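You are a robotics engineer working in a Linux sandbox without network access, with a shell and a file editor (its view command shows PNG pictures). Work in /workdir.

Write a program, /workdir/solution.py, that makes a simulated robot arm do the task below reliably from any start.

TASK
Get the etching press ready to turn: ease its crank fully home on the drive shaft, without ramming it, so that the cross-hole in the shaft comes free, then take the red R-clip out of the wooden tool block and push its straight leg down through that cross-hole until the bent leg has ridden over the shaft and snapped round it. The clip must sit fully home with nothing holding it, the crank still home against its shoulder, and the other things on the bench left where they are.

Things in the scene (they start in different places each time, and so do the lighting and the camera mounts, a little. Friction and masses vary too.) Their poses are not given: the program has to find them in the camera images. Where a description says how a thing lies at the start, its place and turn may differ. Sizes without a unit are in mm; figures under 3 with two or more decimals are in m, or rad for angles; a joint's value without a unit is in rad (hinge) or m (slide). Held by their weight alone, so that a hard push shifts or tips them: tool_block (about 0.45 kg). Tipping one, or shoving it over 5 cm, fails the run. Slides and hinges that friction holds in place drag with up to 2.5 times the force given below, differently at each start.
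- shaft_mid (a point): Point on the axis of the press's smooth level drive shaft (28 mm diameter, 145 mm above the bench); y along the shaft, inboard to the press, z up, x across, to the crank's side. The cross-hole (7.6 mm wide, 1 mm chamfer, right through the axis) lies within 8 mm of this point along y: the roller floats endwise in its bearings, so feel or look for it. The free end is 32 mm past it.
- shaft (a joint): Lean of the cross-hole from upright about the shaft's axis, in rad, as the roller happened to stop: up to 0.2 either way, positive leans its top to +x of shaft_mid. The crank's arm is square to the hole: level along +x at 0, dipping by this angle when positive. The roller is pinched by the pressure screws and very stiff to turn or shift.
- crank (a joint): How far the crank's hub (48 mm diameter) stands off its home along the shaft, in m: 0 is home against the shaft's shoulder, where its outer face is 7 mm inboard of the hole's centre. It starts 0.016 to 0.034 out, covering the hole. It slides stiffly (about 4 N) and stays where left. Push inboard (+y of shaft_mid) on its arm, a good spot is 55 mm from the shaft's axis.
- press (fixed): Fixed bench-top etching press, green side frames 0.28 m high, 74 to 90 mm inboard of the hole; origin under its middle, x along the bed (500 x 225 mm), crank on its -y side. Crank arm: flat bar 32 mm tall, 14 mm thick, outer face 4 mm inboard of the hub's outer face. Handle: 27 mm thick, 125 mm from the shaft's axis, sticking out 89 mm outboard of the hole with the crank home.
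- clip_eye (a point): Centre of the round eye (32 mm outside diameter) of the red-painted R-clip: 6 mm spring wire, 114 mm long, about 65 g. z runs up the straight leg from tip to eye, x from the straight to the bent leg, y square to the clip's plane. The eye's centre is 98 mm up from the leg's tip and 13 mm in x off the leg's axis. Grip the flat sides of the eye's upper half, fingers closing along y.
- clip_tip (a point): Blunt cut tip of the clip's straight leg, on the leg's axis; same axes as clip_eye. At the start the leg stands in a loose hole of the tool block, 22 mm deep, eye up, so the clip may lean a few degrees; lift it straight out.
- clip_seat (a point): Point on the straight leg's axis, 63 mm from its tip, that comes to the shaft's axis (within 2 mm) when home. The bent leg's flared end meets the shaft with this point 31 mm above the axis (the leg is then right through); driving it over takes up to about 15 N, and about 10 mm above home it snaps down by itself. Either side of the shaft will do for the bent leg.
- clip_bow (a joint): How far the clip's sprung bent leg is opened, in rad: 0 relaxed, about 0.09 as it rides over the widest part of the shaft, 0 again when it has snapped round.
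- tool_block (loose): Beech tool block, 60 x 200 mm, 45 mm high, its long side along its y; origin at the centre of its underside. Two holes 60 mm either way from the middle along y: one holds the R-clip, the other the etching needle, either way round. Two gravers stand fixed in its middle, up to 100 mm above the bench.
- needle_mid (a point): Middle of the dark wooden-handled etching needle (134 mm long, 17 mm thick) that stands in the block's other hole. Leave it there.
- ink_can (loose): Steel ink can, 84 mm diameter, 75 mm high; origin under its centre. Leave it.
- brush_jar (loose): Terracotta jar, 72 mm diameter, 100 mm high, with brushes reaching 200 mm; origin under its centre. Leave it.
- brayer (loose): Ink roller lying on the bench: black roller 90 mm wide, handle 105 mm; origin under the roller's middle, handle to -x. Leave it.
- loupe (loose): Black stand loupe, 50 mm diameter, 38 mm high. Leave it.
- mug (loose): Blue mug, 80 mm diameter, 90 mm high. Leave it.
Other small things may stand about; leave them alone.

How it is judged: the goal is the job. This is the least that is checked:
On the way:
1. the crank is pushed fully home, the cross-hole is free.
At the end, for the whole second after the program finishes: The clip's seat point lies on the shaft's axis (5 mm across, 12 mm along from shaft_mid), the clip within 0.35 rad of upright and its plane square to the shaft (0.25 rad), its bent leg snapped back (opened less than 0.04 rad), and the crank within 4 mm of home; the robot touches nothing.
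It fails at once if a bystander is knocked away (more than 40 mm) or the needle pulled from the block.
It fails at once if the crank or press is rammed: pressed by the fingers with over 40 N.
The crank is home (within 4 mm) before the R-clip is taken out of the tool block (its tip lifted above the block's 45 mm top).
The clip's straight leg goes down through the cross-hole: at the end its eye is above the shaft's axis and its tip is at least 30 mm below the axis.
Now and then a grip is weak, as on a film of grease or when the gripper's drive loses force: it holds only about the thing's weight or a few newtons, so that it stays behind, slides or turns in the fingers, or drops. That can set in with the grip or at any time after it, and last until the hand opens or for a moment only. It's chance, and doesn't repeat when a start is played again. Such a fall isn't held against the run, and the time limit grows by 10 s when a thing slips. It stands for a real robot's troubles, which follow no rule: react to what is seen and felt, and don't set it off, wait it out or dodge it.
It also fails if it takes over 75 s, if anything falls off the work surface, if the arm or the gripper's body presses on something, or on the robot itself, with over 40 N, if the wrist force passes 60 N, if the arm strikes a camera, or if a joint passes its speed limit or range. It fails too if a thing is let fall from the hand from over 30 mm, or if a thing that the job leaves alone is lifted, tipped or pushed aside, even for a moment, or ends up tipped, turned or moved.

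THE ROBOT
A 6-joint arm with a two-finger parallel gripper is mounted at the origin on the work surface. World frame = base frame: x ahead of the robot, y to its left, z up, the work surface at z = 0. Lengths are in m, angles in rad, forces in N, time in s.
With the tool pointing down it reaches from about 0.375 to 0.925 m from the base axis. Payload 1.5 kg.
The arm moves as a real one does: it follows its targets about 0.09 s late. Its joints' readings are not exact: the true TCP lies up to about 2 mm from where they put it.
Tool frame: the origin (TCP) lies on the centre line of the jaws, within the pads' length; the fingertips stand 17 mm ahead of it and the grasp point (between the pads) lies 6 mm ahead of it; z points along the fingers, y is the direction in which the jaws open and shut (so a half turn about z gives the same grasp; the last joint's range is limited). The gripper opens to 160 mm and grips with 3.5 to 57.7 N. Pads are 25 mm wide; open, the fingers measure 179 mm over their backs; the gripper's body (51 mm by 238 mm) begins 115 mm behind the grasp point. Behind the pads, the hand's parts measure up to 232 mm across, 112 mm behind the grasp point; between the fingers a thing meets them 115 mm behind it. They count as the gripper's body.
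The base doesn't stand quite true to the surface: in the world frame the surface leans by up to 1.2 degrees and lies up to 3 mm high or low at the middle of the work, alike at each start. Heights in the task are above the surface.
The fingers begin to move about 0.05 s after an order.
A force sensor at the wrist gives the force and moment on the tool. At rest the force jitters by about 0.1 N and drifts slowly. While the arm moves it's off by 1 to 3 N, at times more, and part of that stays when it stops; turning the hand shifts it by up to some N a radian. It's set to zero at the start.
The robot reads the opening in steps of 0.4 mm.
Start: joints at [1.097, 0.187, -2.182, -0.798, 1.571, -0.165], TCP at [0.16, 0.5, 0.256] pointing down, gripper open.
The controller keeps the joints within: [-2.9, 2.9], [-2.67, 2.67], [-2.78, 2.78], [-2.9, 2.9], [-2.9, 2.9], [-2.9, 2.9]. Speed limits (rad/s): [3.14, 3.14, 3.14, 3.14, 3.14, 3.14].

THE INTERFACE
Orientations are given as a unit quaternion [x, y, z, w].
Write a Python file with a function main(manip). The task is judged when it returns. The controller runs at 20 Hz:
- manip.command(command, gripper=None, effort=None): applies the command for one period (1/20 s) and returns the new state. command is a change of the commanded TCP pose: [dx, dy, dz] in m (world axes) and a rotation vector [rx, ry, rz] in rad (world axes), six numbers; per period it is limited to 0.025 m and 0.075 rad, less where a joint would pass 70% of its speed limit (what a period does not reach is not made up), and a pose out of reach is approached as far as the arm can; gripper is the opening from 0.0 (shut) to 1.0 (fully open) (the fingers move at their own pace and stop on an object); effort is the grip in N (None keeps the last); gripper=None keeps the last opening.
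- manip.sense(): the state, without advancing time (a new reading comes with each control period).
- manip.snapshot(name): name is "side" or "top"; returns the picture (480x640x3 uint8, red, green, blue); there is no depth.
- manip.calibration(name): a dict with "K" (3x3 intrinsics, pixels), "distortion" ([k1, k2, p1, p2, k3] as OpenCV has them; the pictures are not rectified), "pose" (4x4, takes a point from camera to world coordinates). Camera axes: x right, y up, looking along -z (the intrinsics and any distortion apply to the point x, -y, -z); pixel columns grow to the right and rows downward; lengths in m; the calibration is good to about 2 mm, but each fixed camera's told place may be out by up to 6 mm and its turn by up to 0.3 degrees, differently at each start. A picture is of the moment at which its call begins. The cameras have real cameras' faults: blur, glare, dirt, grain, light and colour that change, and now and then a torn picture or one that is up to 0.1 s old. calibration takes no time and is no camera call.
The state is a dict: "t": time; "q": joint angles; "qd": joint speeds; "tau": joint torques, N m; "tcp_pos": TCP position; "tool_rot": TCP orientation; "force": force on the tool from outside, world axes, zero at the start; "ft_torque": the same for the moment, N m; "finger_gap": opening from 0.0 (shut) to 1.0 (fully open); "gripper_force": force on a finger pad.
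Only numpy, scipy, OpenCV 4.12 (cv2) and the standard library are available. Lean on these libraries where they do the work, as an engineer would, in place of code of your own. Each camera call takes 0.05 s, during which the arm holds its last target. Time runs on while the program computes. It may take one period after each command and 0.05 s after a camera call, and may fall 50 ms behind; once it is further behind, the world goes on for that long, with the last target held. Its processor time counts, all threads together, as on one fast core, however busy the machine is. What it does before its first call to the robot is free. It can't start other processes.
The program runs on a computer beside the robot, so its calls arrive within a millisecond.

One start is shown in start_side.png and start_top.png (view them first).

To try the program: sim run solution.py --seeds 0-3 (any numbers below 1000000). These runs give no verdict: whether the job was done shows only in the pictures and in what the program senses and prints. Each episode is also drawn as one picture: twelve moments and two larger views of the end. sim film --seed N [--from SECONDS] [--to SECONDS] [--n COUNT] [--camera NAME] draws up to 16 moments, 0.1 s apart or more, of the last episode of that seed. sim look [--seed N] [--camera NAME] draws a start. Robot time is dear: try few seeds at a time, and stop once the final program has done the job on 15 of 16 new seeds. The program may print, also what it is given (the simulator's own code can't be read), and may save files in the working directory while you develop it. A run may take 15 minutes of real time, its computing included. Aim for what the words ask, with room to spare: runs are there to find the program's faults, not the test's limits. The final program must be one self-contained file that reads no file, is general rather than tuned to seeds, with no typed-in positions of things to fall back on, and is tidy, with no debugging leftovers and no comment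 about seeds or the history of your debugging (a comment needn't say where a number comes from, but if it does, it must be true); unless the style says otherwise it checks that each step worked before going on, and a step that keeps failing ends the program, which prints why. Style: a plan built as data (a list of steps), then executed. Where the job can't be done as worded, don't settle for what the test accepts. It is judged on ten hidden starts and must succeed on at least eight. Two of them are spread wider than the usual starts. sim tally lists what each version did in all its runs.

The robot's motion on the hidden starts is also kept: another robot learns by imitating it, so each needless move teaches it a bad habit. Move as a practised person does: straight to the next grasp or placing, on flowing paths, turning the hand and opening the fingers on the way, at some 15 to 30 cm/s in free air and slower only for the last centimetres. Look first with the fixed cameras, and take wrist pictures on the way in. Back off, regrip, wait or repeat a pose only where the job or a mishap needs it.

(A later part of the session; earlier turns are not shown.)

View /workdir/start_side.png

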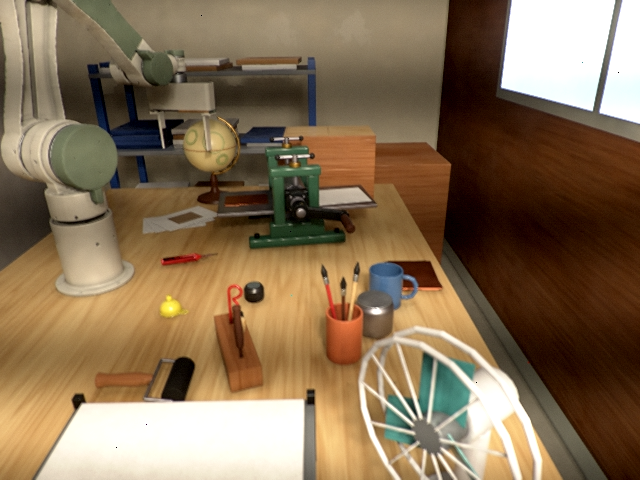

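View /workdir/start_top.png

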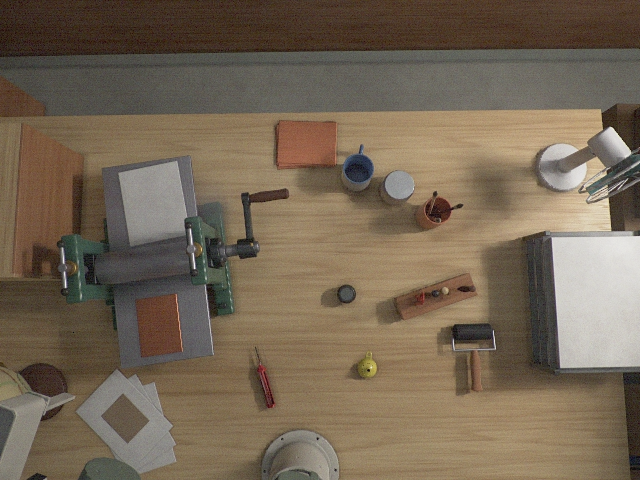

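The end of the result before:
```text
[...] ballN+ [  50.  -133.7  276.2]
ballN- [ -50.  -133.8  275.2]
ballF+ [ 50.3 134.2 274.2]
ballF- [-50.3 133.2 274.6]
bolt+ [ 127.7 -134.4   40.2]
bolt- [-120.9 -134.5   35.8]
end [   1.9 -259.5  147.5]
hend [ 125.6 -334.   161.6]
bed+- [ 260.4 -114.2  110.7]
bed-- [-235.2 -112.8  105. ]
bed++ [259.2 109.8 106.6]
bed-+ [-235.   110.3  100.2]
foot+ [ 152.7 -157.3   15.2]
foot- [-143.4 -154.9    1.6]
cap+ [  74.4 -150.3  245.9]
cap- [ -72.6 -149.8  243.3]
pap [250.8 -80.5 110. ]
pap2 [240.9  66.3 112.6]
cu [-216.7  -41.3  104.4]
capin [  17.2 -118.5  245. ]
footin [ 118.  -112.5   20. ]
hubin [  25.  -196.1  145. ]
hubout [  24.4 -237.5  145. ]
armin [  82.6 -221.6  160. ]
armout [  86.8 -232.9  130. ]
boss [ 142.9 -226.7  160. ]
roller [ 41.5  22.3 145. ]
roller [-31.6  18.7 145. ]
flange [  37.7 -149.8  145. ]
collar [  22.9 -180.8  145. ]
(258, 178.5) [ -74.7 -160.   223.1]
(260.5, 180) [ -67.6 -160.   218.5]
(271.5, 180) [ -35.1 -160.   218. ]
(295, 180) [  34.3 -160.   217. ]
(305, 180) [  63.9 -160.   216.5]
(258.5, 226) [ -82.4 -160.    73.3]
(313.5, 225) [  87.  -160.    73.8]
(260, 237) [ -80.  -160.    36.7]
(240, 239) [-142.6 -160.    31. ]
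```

```bash
cd /workdir; cat > v5.py <<'E'
import pickle,cv2,numpy as np
D=[pickle.load(open(f'data/s{i}.pkl','rb')) for i in range(12)]
def red(im):
    f=cv2.GaussianBlur(im.astype(np.float32),(0,0),.6)+12
    L=np.log(f); r=L[...,0]-1.6*L[...,1]+.6*L[...,2]
    return r
rows=[];rows2=[]
for d in D:
    t=np.mean(d['top'][:2],0); s=np.mean(d['side'][:2],0)
    rt=red(t)[130:400,180:500]; rs=red(s)[130:400,160:480]
    k=np.ones((7,7),np.uint8)
    rows.append(np.hstack([rt,rs])*250+60)
    rows2.append(np.hstack([cv2.morphologyEx(r,cv2.MORPH_TOPHAT,k) for r in (rt,rs)])*450)
for n,r in (('a',rows),('b',rows2)):
    cv2.imwrite(f'pics/{n}.png',np.vstack([np.hstack(r[i*3:i*3+3]) for i in range(4)]).clip(0,255).astype(np.uint8))
E
python3 v5.py
```

View /workdir/pics/a.png

View /workdir/pics/b.png

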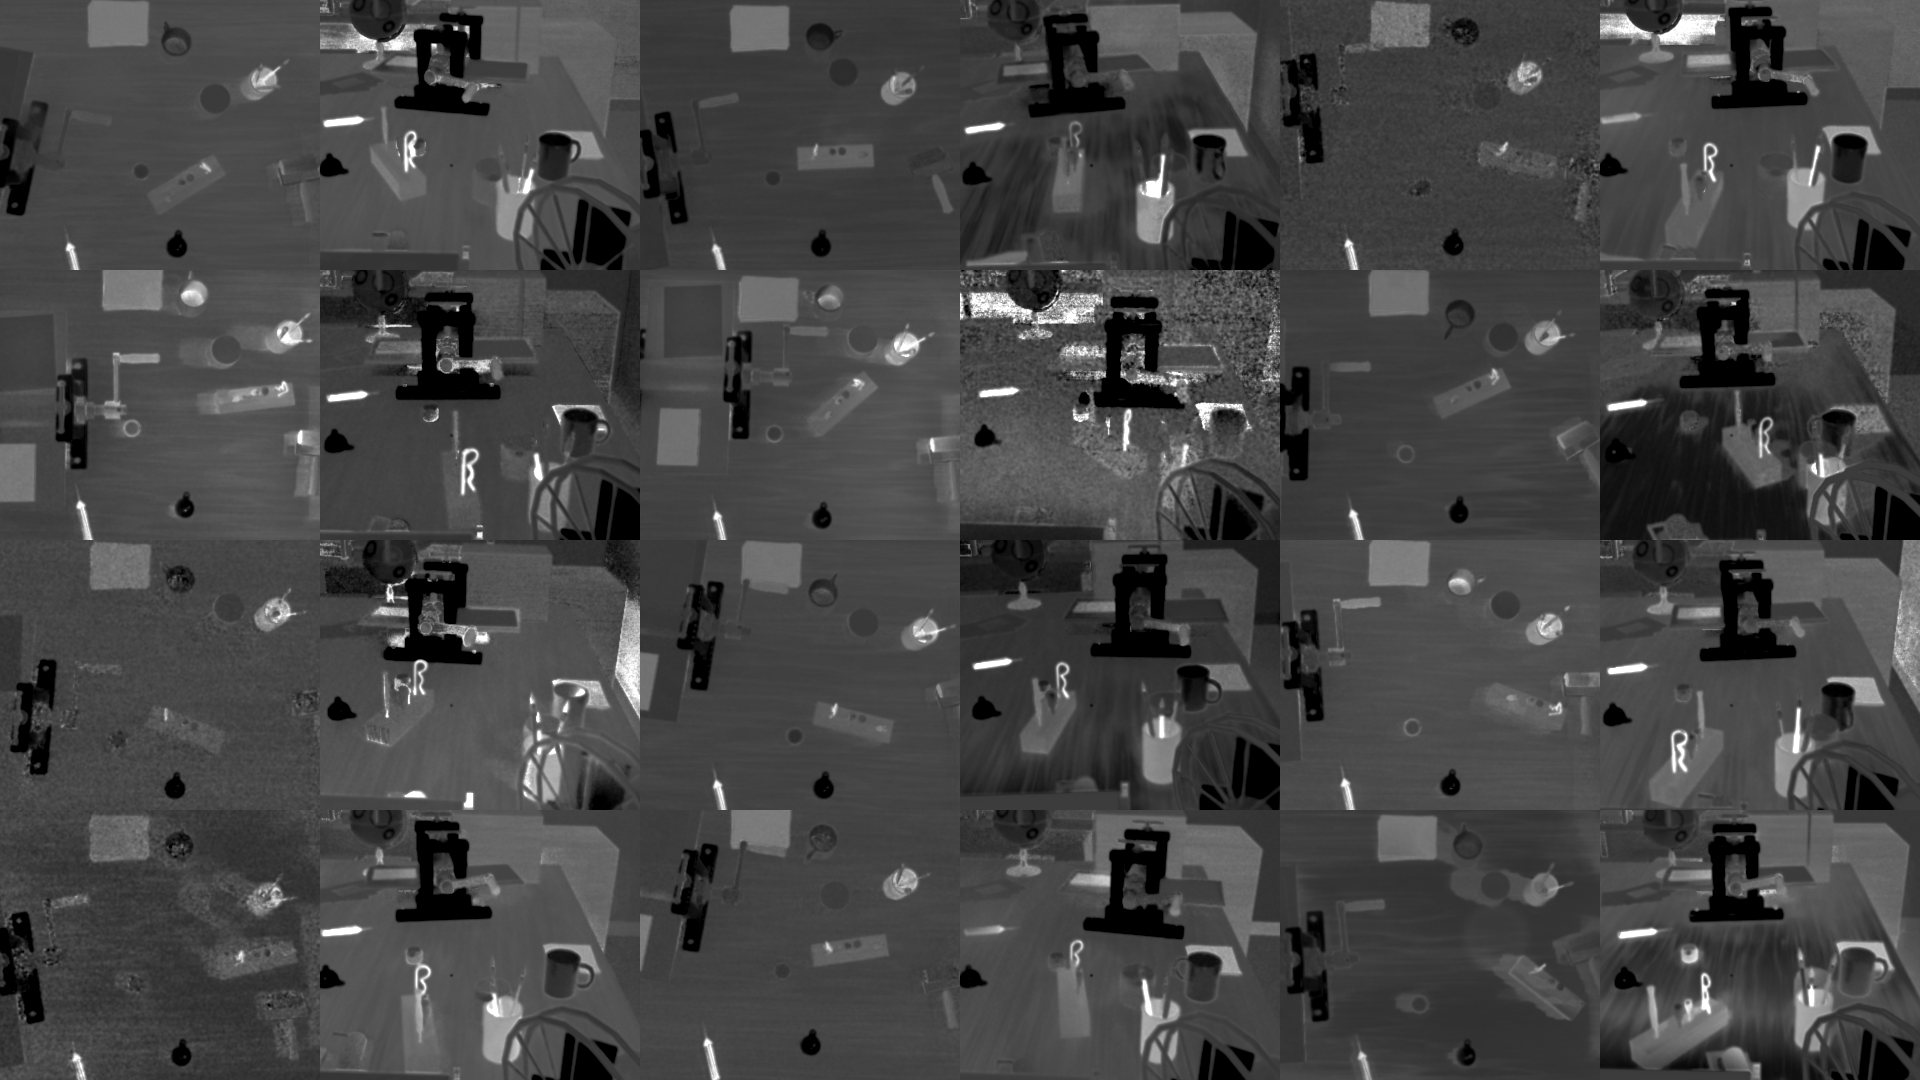

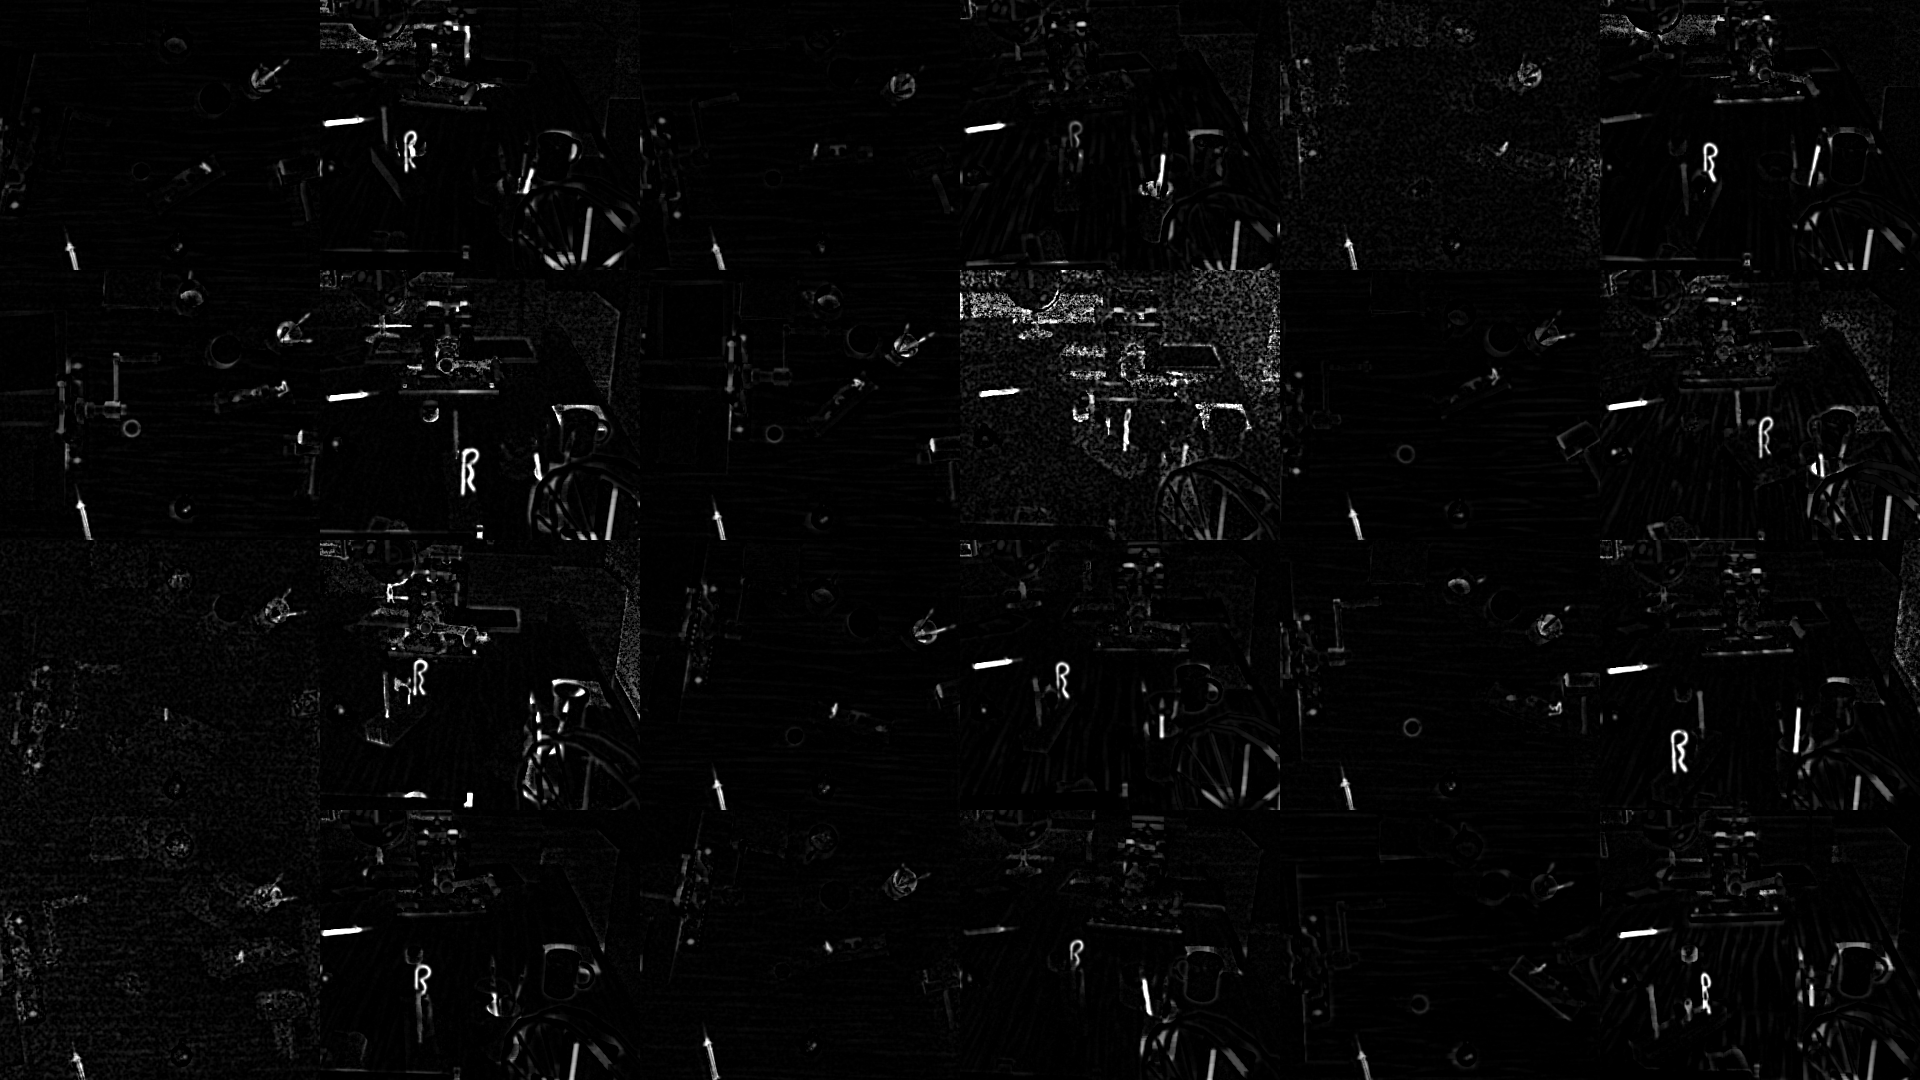

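```bash
cd /workdir; cat > vis.py <<'E'
import itertools
from collections import namedtuple

import cv2
import numpy as np
from scipy.optimize import least_squares
from scipy.spatial import ConvexHull, cKDTree
from scipy.spatial.transform import Rotation, Slerp

cv2.setNumThreads(1)
MM = 1e-3
X, Y, Z = np.eye(3)


class Failure(Exception):
    """A step did not work; the message says why."""


def pose(position=(0, 0, 0), rotvec=(0, 0, 0)):
    """A 4x4 transform."""
    matrix = np.eye(4)
    matrix[:3, :3] = cv2.Rodrigues(np.asarray(rotvec, float))[0]
    matrix[:3, 3] = position
    return matrix


def apply(transform, points):
    return np.asarray(points) @ transform[:3, :3].T + transform[:3, 3]


# ---------------------------------------------------------------- shapes (mm)

Part = namedtuple("Part", "link colour corners planes")


def part(link, colour, corners):
    """A convex solid. Its colour says which kind of edge outlines it (None: it only hides things)."""
    corners = np.array(corners, float) * MM
    return Part(link, colour, corners, np.unique(ConvexHull(corners).equations.round(7), axis=0))


def box(link, colour, xs, ys, zs, bevel=0.0):
    corners = np.array(list(itertools.product(xs, ys, zs)), float)
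    inward = np.sign(corners.mean(0) - corners) * bevel
    return part(link, colour, np.unique(np.vstack([corners + inward * (1 - a) for a in (X, Y, Z)]), axis=0))


def rod(link, colour, centre, rings, upright=False):
    """A round solid along y (or z), from rings of (station, radius)."""
    angles = np.linspace(0, 2 * np.pi, 16, endpoint=False)
    corners = np.array([(centre[0] + r * np.cos(a), s, centre[1] + r * np.sin(a)) for s, r in rings for a in angles])
    return part(link, colour, corners[:, [0, 2, 1]] if upright else corners)


G = dict(fy=134, capx=73, capy=18, cap0=219, cap1=245, p0=35, p1=66, py=14, bx=84, by=16, b1=72, fx=148, fyy=21, f1=26,
         bed0=-237, bed1=260, bedy=112.5, bedz0=96, bedz1=106, mid=230, hubl=42, bossr=18, boss0=8, boss1=27, hr=13.5, hr0=10,
         colr=20, coll=14, armh=16, armt=14, hubr=24, shr=14, hend=89)


def make_parts(g):
    g = namedtuple('g', g)(**g)
    parts = []
    for y in (-g.fy, g.fy):
        parts += [box("press", "green", (-g.capx, g.capx), (y - g.capy, y + g.capy), (g.cap0, g.cap1), 3),
                  box("press", "green", (-g.p1, -g.p0), (y - g.py, y + g.py), (g.b1, g.cap0), 2),
                  box("press", "green", (g.p0, g.p1), (y - g.py, y + g.py), (g.b1, g.cap0), 2),
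                  box("press", "green", (-g.bx, g.bx), (y - g.by, y + g.by), (g.f1, g.b1), 2),
                  box("press", "green", (-g.fx, g.fx), (y - g.fyy, y + g.fyy), (0, g.f1), 3),
                  box("press", None, (-60, 60), (y - 9, y + 9), (266, 284)),
                  rod("press", None, (0, y), [(245, 16), (258, 16)], upright=True)]
    parts += [box("press", "plain", (g.bed0, g.bed1), (-g.bedy, g.bedy), (g.bedz0, g.bedz1)),
              rod("press", None, (0, 145), [(-168, 37), (150, 37)]),
              rod("shaft", "plain", (0, 0), [(-32, g.shr - 1.5), (-30, g.shr), (7 + g.hubl, g.shr)]),
              rod("shaft", None, (0, 0), [(7 + g.hubl, g.colr), (7 + g.hubl + g.coll, g.colr)]),
              rod("crank", "dark", (0, 0), [(7, g.hubr), (7 + g.hubl, g.hubr)]),
              box("crank", "dark", (20, 115), (11, 11 + g.armt), (-g.armh, g.armh), 1),
              rod("crank", "dark", (125, 0), [(g.boss0, g.bossr), (g.boss1, g.bossr)]),
              rod("crank", "plain", (125, 0), [(-g.hend, g.hr - 3), (4 - g.hend, g.hr), (-20, g.hr - 1), (g.boss0, g.hr0)]),
              box("block", "plain", (-30, 30), (-100, 100), (0, 45))]
    return parts


PARTS = make_parts(G)
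SHAFT_MID = np.array([0, -G['mid'], 145]) * MM      # in the press's frame


# ---------------------------------------------------------------- cameras

class Camera:
    """A calibrated camera; `error` is a small shift and turn of its told pose."""

    def __init__(self, calibration):
        self.matrix = np.asarray(calibration["K"], float)
        self.distortion = np.asarray(calibration["distortion"], float)
        self.told = np.asarray(calibration["pose"], float) @ np.diag([1.0, -1, -1, 1])
        self.maps = cv2.initUndistortRectifyMap(self.matrix, self.distortion, None, self.matrix, (640, 480), cv2.CV_32FC1)
        self.correct(np.zeros(6))

    def correct(self, error):
        frame = self.told @ pose(error[:3], error[3:])
        self.centre = frame[:3, 3]
        self.rays = self.matrix @ frame[:3, :3].T

    def project(self, points):
        """Pixels of world points in the rectified picture."""
        image = (points - self.centre) @ self.rays.T
        return image[..., :2] / image[..., 2:]

    def rectify(self, pictures):
        """The median of a few pictures (which drops a torn one), without lens distortion."""
        a, b, c = pictures
        median = cv2.max(cv2.min(a, b), cv2.min(cv2.max(a, b), c))
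        return cv2.remap(median.astype(np.float32), *self.maps, cv2.INTER_CUBIC, borderMode=cv2.BORDER_REPLICATE)


def sample(image, pixels):
    """Bilinear samples at a 2-D array of pixels."""
    return cv2.remap(image, pixels.astype(np.float32), None, cv2.INTER_LINEAR, borderMode=cv2.BORDER_REPLICATE)


def redness(image):
    """High on red paint, low on green paint, and little changed by shade."""
    logs = cv2.log(np.maximum(cv2.GaussianBlur(image, (0, 0), 0.6), 0) + 30)
    return logs @ np.float32([1, -1.5, 0.5])


def plan_view(camera, image, height, cell):
    """The picture laid on a level plane over the arm's workspace, and that grid's x and y values."""
    xs, ys = np.arange(0.1, 1.05, cell), np.arange(-0.75, 0.75, cell)
    grid = np.stack(np.broadcast_arrays(xs[:, None], ys[None, :], height), -1)
    return sample(image, camera.project(grid)), xs, ys


def match_shape(view, shape, reach, yaws, method, count=1):
    """The best (score, x, y, yaw) of a pattern shape(x, y) in a plan view, `count` distinct places."""
    image, xs, ys = view
    cell = xs[1] - xs[0]
    half = int(reach / cell)
    u, v = np.mgrid[-half:half + 1, -half:half + 1] * cell
    scores = np.array([cv2.matchTemplate(image, shape(u * np.cos(a) + v * np.sin(a), v * np.cos(a) - u * np.sin(a))
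                                         .astype(np.float32), method) for a in yaws])
    best, found = scores.max(0), []
    for _ in range(count):
        i, j = np.unravel_index(best.argmax(), best.shape)
        found.append((float(best[i, j]), xs[i + half], ys[j + half], yaws[scores[:, i, j].argmax()]))
        cv2.circle(best, (int(j), int(i)), int(0.08 / cell), -1e9, -1)
    return found


def rectangle(x, y, half_x, half_y):
    """A soft-edged rectangle, 1 inside and 0 outside."""
    return np.clip(0.5 + np.minimum(half_x - abs(x), half_y - abs(y)) / 0.006, 0, 1)


# ---------------------------------------------------------------- the scene

class Scene:
    """Poses of bench, press, crank and block, and the cameras' errors, fitted together to edges in both pictures."""

    BENCH, PRESS, LEAN, FLOAT, CRANK, BLOCK = slice(0, 3), slice(3, 6), 6, 7, 8, slice(9, 12)
    CAMERA = {"top": slice(12, 18), "side": slice(18, 24)}
    SPREAD = np.array([0.003, 0.012, 0.012, 1, 1, 1, 1, 0.008, 1, 1, 1, 1] + 2 * (3 * [0.003] + 3 * [0.002]))

    def __init__(self, cameras, images):
        self.cameras, self.images = cameras, images
        self.state = np.zeros(24)
        self.touch = None
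        self.matches = []

    def links(self, state=None):
        """World poses of the rigid bodies. Shaft and crank have their origin at the hole's centre (crank: when home)."""
        s = self.state if state is None else state
        height, roll, pitch = s[self.BENCH]
        bench = pose((0.55, 0, height), (roll, pitch, 0)) @ pose((-0.55, 0, 0))
        press, block = (bench @ pose((x, y, 0), Z * yaw) for x, y, yaw in (s[self.PRESS], s[self.BLOCK]))
        shaft, crank = (press @ pose(SHAFT_MID + Y * s[k], Y * s[self.LEAN]) for k in (self.FLOAT, self.CRANK))
        return {"bench": bench, "press": press, "shaft": shaft, "crank": crank, "block": block}

    def adopt(self, state):
        self.state = state
        for name, camera in self.cameras.items():
            camera.correct(state[self.CAMERA[name]])

    def hidden(self, camera, points, links, parts):
        """For each part and world point: whether the sight line meets the part before the point, and at all."""
        before, at_all = [], []
        for solid in parts:
            inverse = np.linalg.inv(links[solid.link])
            eye = apply(inverse, camera.centre)
            rate = (apply(inverse, points) - eye) @ solid.planes[:, :3].T
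            cross = -(solid.planes[:, :3] @ eye + solid.planes[:, 3]) / (rate + 1e-12)
            enter, leave = np.where(rate < 0, cross, 0).max(1), np.where(rate > 0, cross, 9).min(1)
            at_all.append(enter < leave)
            before.append((enter < leave) & (enter < 1))
        return np.array(before), np.array(at_all)

    def outline(self, name, wanted):
        """Visible outline of the wanted links: {(link, colour): (points on the link, outward normals in the picture)}."""
        camera, links = self.cameras[name], self.links()
        points, normals, owners = [], [], []
        for index, solid in enumerate(PARTS):
            if solid.colour is None or solid.link not in wanted:
                continue
            corners = apply(links[solid.link], solid.corners)
            pixels = camera.project(corners)
            start = cv2.convexHull(pixels.astype(np.float32), returnPoints=False)[:, 0]
            end = np.roll(start, -1)
            sides = pixels[end] - pixels[start]
            lengths = np.linalg.norm(sides, axis=1) + 1e-9
            stations = np.arange(0, lengths.sum(), 3.0 if solid.link == "press" else 2.0)
            k = np.searchsorted(np.cumsum(lengths), stations)
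            share = 1 - (np.cumsum(lengths)[k] - stations) / lengths[k]
            points.append(corners[start[k]] + share[:, None] * (corners[end[k]] - corners[start[k]]))
            normals.append(sides[k, ::-1] * (1, -1) / lengths[k, None])
            owners += [index] * len(k)
        points, normals, owners = np.vstack(points), np.vstack(normals), np.array(owners)
        depth = (points - camera.centre) @ camera.rays[2]
        beside = points + 2.0 * depth[:, None] * (normals @ np.linalg.inv(camera.rays)[:, :2].T)
        solids = [p for p in PARTS if (p.link == "block") in {w == "block" for w in wanted}]
        before, at_all = self.hidden(camera, beside, links, solids)
        outline = {}
        for link, colour in sorted({PARTS[i][:2] for i in owners}):
            alike = [p.colour == colour != "plain" or (colour == "dark" and p.colour is None) for p in solids]
            keep = np.isin(owners, [i for i, p in enumerate(PARTS) if p[:2] == (link, colour)])
            keep &= ~before.any(0) & ~at_all[alike].any(0)
            if keep.any():
                outline[link, colour] = apply(np.linalg.inv(links[link]), points[keep]), normals[keep]
        return outline

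    def edge_strength(self, name, colour, pixels, normals):
        """How much the picture looks like the edge of a part of that colour, at (point, try) pixels."""
        step = 0.8 * normals[:, None]
        inside, outside = sample(self.images[name], pixels - step), sample(self.images[name], pixels + step)
        change = inside - outside
        if colour == "green":
            return np.maximum(change @ np.float32([-1, 1, 0]), 0)
        if colour == "dark":
            return np.maximum(-change.mean(-1), 0)
        return np.linalg.norm(change, axis=-1) / np.sqrt(3)

    def match(self, wanted, reach):
        """Pair each outline point with the picture's edge along its normal, within `reach` pixels."""
        links, offsets = self.links(), np.arange(-reach, reach + 0.1, 0.5)
        self.matches = [m for m in self.matches if m[1] not in wanted]
        for name, camera in self.cameras.items():
            for (link, colour), (points, normals) in self.outline(name, wanted).items():
                pixels = camera.project(apply(links[link], points))
                strength = self.edge_strength(name, colour, pixels[:, None] + offsets[:, None] * normals[:, None], normals)
                peak = (strength * np.exp(-0.5 * (offsets / reach) ** 2)).argmax(1)
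                rows, k = np.arange(len(peak)), np.clip(peak, 1, len(offsets) - 2)
                a, b, c = strength[rows, k - 1], strength[rows, k], strength[rows, k + 1]
                found = offsets[k] + 0.5 * np.clip(0.5 * (c - a) / np.maximum(2 * b - a - c, 1e-6), -1, 1)
                weight = (peak == k) * b ** 2 / (b ** 2 + 8.0 ** 2)
                self.matches.append((name, link, points, normals, (pixels * normals).sum(1) + found, weight))

    def misfit(self, state):
        """Pixel distances of the outline from its matched edges."""
        self.adopt(state)
        links = self.links()
        return np.concatenate([weight * ((self.cameras[name].project(apply(links[link], points)) * normals).sum(1) - edge)
                               for name, link, points, normals, edge, weight in self.matches])

    def solve(self, tolerance, evaluations=3):
        """One reweighted least-squares pass over the matches, the priors and the felt crank face."""
        weights = 1 / np.sqrt(1 + (self.misfit(self.state) / tolerance) ** 2)

        def residuals(state):
            felt = [] if self.touch is None else [(apply(np.linalg.inv(self.links(state)["shaft"]), self.touch)[1] - ARM_FACE) / 2e-4]
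            return np.concatenate([weights * self.misfit(state), state / self.SPREAD, felt])

        self.adopt(least_squares(residuals, self.state, method="lm", max_nfev=2, x_scale=0.01).x)

    def agreement(self, link):
        """The share of a link's outline that lies on an edge of the pictures."""
        on_edge = (abs(self.misfit(self.state)) < 0.8) & (np.concatenate([m[5] for m in self.matches]) > 0.3)
        return on_edge[np.concatenate([[m[1] == link] * len(m[2]) for m in self.matches])].mean()

    def find_press(self):
        def caps(x, y):
            return rectangle(x, abs(y) - 0.134, 0.073, 0.022) - 0.5 * rectangle(x, abs(y) - 0.134, 0.11, 0.03)

        red = redness(self.images["top"])
        green = np.clip(np.median(red[::8, ::8]) - red - 0.05, 0, 0.15)
        view = plan_view(self.cameras["top"], green, 0.24, 0.007)
        self.state[self.PRESS] = match_shape(view, caps, 0.19, np.arange(-0.8, 0.81, 0.08), cv2.TM_CCOEFF)[0][1:]
        self.state[self.CRANK] = -0.025
        for reach in (7, 4):
            self.match({"press"}, reach)
            self.solve(reach / 3)

    def find_crank(self):
        """Try out the crank's slide in the top picture, then its dip in the side picture."""
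        for name, index, values in (("top", self.CRANK, np.arange(-0.05, 0.012, 0.002)), ("side", self.LEAN, np.arange(-0.3, 0.31, 0.02))):
            tries = [self.links(np.where(np.arange(24) == index, v, self.state))["crank"] for v in values]
            score = 0
            for (_, colour), (points, normals) in self.outline(name, {"crank"}).items():
                pixels = self.cameras[name].project(np.stack([apply(t, points) for t in tries], 1))
                score = score + np.sqrt(self.edge_strength(name, colour, pixels, normals)).sum(0)
            self.state[index] = values[np.argmax(score)]

    def find_block(self):
        def top_face(x, y):
            return rectangle(x, y, 0.03, 0.1) - 0.43 * rectangle(x, y, 0.055, 0.125)
        red = redness(self.images["top"])
        level = np.median(red[::8, ::8])
        view = plan_view(self.cameras["top"], np.clip(red - level, -0.06, 0.16), 0.04, 0.006)
        return match_shape(view, top_face, 0.13, np.arange(-1.57, 1.57, 0.08), cv2.TM_CCOEFF_NORMED, 5)


ARM_FACE = 11 * MM
E
cat > t1.py <<'E'
from vis import *
import pickle,time,sys
np.set_printoptions(precision=1,suppress=True,linewidth=200)
def load(i):
    d=pickle.load(open(f'data/s{i}.pkl','rb'))
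    cams={c:Camera(d[c+'_cal']) for c in ('top','side')}
    return Scene(cams,{c:cams[c].rectify(d[c][:3]) for c in cams})
def draw(sc,name,centre,w,h,z,extra=None):
    c=sc.cameras[name].project(centre).astype(int);x0,y0=max(c[0]-w,0),max(c[1]-h,0)
    im=np.pad(sc.images[name],((0,200),(0,200),(0,0)))
    o=cv2.resize((255*(im[y0:y0+2*h,x0:x0+2*w,::-1].clip(0,255)/255)**.75).astype(np.uint8),None,fx=z,fy=z,interpolation=cv2.INTER_CUBIC)
    L=sc.links()
    for n,l,p,nn,e,wt in sc.matches:
        if n==name:
            px=sc.cameras[n].project(apply(L[l],p)); r=(px*nn).sum(1)-e
            for q,rr,ww in zip(px,r,wt): cv2.circle(o,tuple(((q-(x0,y0)+.5)*z).astype(int).tolist()),1,(0,255,255) if abs(rr)<.8 and ww>.3 else (255,0,255),-1)
    if extra is not None:
        for q in sc.cameras[name].project(extra): cv2.circle(o,tuple(((q-(x0,y0)+.5)*z).astype(int).tolist()),1,(255,255,0),-1)
    return o
if __name__=='__main__':
  T=[];S=[];st=[]
  for i in range(12):
    t=time.process_time();sc=load(i);sc.find_press();t1=time.process_time();sc.find_crank();b=sc.find_block();sc.state[sc.BLOCK]=b[0][1:];t2=time.process_time()
    for r in (4,2.5,2): sc.match({'press','shaft','crank','block'},r);sc.solve(r/4)
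    print(i,sc.state*1000,[round(sc.agreement(l),2) for l in ('press','shaft','crank','block')],[round(x[0],2) for x in b],'t %.2f %.2f %.2f'%(t1-t,t2-t1,time.process_time()-t2))
    st.append(sc.state)
    p=sc.links()['press']
    T.append(draw(sc,'top',apply(p,[0,-.08,.15]),120,110,2));S.append(draw(sc,'side',apply(p,[0,-.15,.15]),80,73,3))
  pickle.dump(st,open('st.pkl','wb'))
  for n,r in (('a',T),('b',S)): cv2.imwrite(f'pics/{n}.png',np.vstack([np.hstack(r[i*4:i*4+4]) for i in range(3)]))
E
export OPENBLAS_NUM_THREADS=1; python3 t1.py
```

View /workdir/pics/a.png

View /workdir/pics/b.png

```text
0 [  -2.4   -4.5   -4.5  513.   347.2 -193.1  164.9    3.6  -24.7  415.  -200.4  530.7    1.4    1.5   -2.1   -0.4   -0.7   -0.1    1.8   -1.     1.1   -0.7    0.9    0.6] [np.float64(0.78), np.float64(0.84), np.float64(0.81), np.float64(0.88)] [0.61, 0.55, 0.44, 0.43, 0.41] t 0.09 0.03 0.09
1 [  -3.9   -5.2   -6.1  439.2  356.4  181.8  -28.3   -3.7  -36.4  482.1 -214.9   27.2    1.9   -1.4   -2.     0.5    1.7    1.4   -1.1   -2.3    1.     1.9   -2.    -0.6] [np.float64(0.74), np.float64(0.74), np.float64(0.75), np.float64(0.8)] [0.69, 0.47, 0.42, 0.41, 0.4] t 0.07 0.03 0.09
2 [   0.2  -11.5   -9.   598.8  350.   120.3  186.9   -2.9  -30.6  485.3 -342.1 -195.1   -0.8    0.9    0.5    0.1   -1.1   -1.4    0.8   -0.1   -0.8   -0.2    1.5    1.3] [np.float64(0.74), np.float64(0.9), np.float64(0.8), np.float64(0.52)] [0.62, 0.47, 0.46, 0.45, 0.39] t 0.07 0.03 0.09
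3 [  -2.4  -14.2   -6.8  493.4  245.1   34.   -10.1   -4.1  -33.3  548.2 -362.5  132.2   -1.7   -0.1    0.2    0.3   -0.7    0.8   -0.    -1.7   -2.6    1.5   -0.9    0.2] [np.float64(0.78), np.float64(0.73), np.float64(0.73), np.float64(0.89)] [0.58, 0.57, 0.49, 0.47, 0.45] t 0.08 0.03 0.10
4 [  -1.9   -8.4   -6.   604.4  175.2   -8.6  153.5   -4.8  -40.5  552.4 -232.1  721.3    0.3   -0.9   -3.5    0.3    0.5   -1.6   -0.3    1.5    1.     0.1    1.3    0.7] [np.float64(0.81), np.float64(0.86), np.float64(0.74), np.float64(0.85)] [0.58, 0.48, 0.43, 0.42, 0.39] t 0.07 0.03 0.10
5 [  -2.4   -8.4   -7.1  490.4  377.6    1.5 -101.6   -0.4  -18.4  564.6 -218.2  412.8    0.8    0.8   -4.6   -0.2   -0.7    0.2    1.5    1.5    1.5   -1.5    0.5    0.4] [np.float64(0.75), np.float64(0.8), np.float64(0.82), np.float64(0.81)] [0.69, 0.47, 0.47, 0.46, 0.45] t 0.08 0.04 0.10
6 [  -2.   -11.2   -7.1  442.8  307.4  -45.7   62.6    5.9  -23.1  410.4 -204.3 -353.9   -1.    -0.8   -2.1    1.1   -0.6    1.9   -0.5    0.5   -0.8   -0.2   -2.3    0.2] [np.float64(0.82), np.float64(0.83), np.float64(0.76), np.float64(0.92)] [0.66, 0.47, 0.4, 0.39, 0.38] t 0.08 0.03 0.10
7 [  -2.   -11.3  -12.   657.7  277.8 -107.   127.5   -4.6  -22.   422.8 -250.3 -214.9   -0.6    0.6   -3.4    0.    -0.6   -0.4    1.2    1.4    0.1   -0.6    0.7    0.8] [np.float64(0.77), np.float64(0.9), np.float64(0.71), np.float64(0.93)] [0.68, 0.52, 0.46, 0.46, 0.41] t 0.08 0.03 0.10
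8 [  -1.8   -9.5   -6.8  545.7  330.8  115.3  -37.1    4.7  -20.1  465.8 -377.  -322.8    1.2    0.2   -0.6    0.3    0.1   -0.7    0.3   -1.6    0.5    0.8    0.6    0.9] [np.float64(0.8), np.float64(0.91), np.float64(0.89), np.float64(0.76)] [0.56, 0.49, 0.47, 0.47, 0.45] t 0.07 0.03 0.09
9 [  -1.8   -7.4   -7.8  474.5  365.   166.6 -116.2   -2.9  -25.   498.4 -378.   194.3    0.1    3.2   -2.2   -1.    -1.3   -2.4    3.5   -0.    -0.1   -0.7    3.7    1.9] [np.float64(0.74), np.float64(0.93), np.float64(0.82), np.float64(0.78)] [0.54, 0.43, 0.42, 0.41, 0.39] t 0.08 0.03 0.08
10 [   0.5  -11.5   -5.2  662.4  270.3 -141.2 -126.7   -1.9  -31.1  508.6 -271.3  174.    -1.8    0.9   -2.4    0.9   -1.3   -0.5    1.1    3.2   -0.5   -1.7    0.5    1.6] [np.float64(0.82), np.float64(0.93), np.float64(0.8), np.float64(0.84)] [0.74, 0.49, 0.46, 0.46, 0.43] t 0.07 0.03 0.08
11 [   0.6  -12.7   -2.8  476.3  354.9   83.5 -186.    -3.   -23.5  688.7 -380.3  269.1   -0.3   -1.2   -0.8    1.2   -0.7    0.7   -1.1    1.6    0.5   -1.1   -1.3    0.3] [np.float64(0.72), np.float64(0.81), np.float64(0.82), np.float64(0.31)] [0.46, 0.44, 0.42, 0.39, 0.39] t 0.06 0.03 0.09
```

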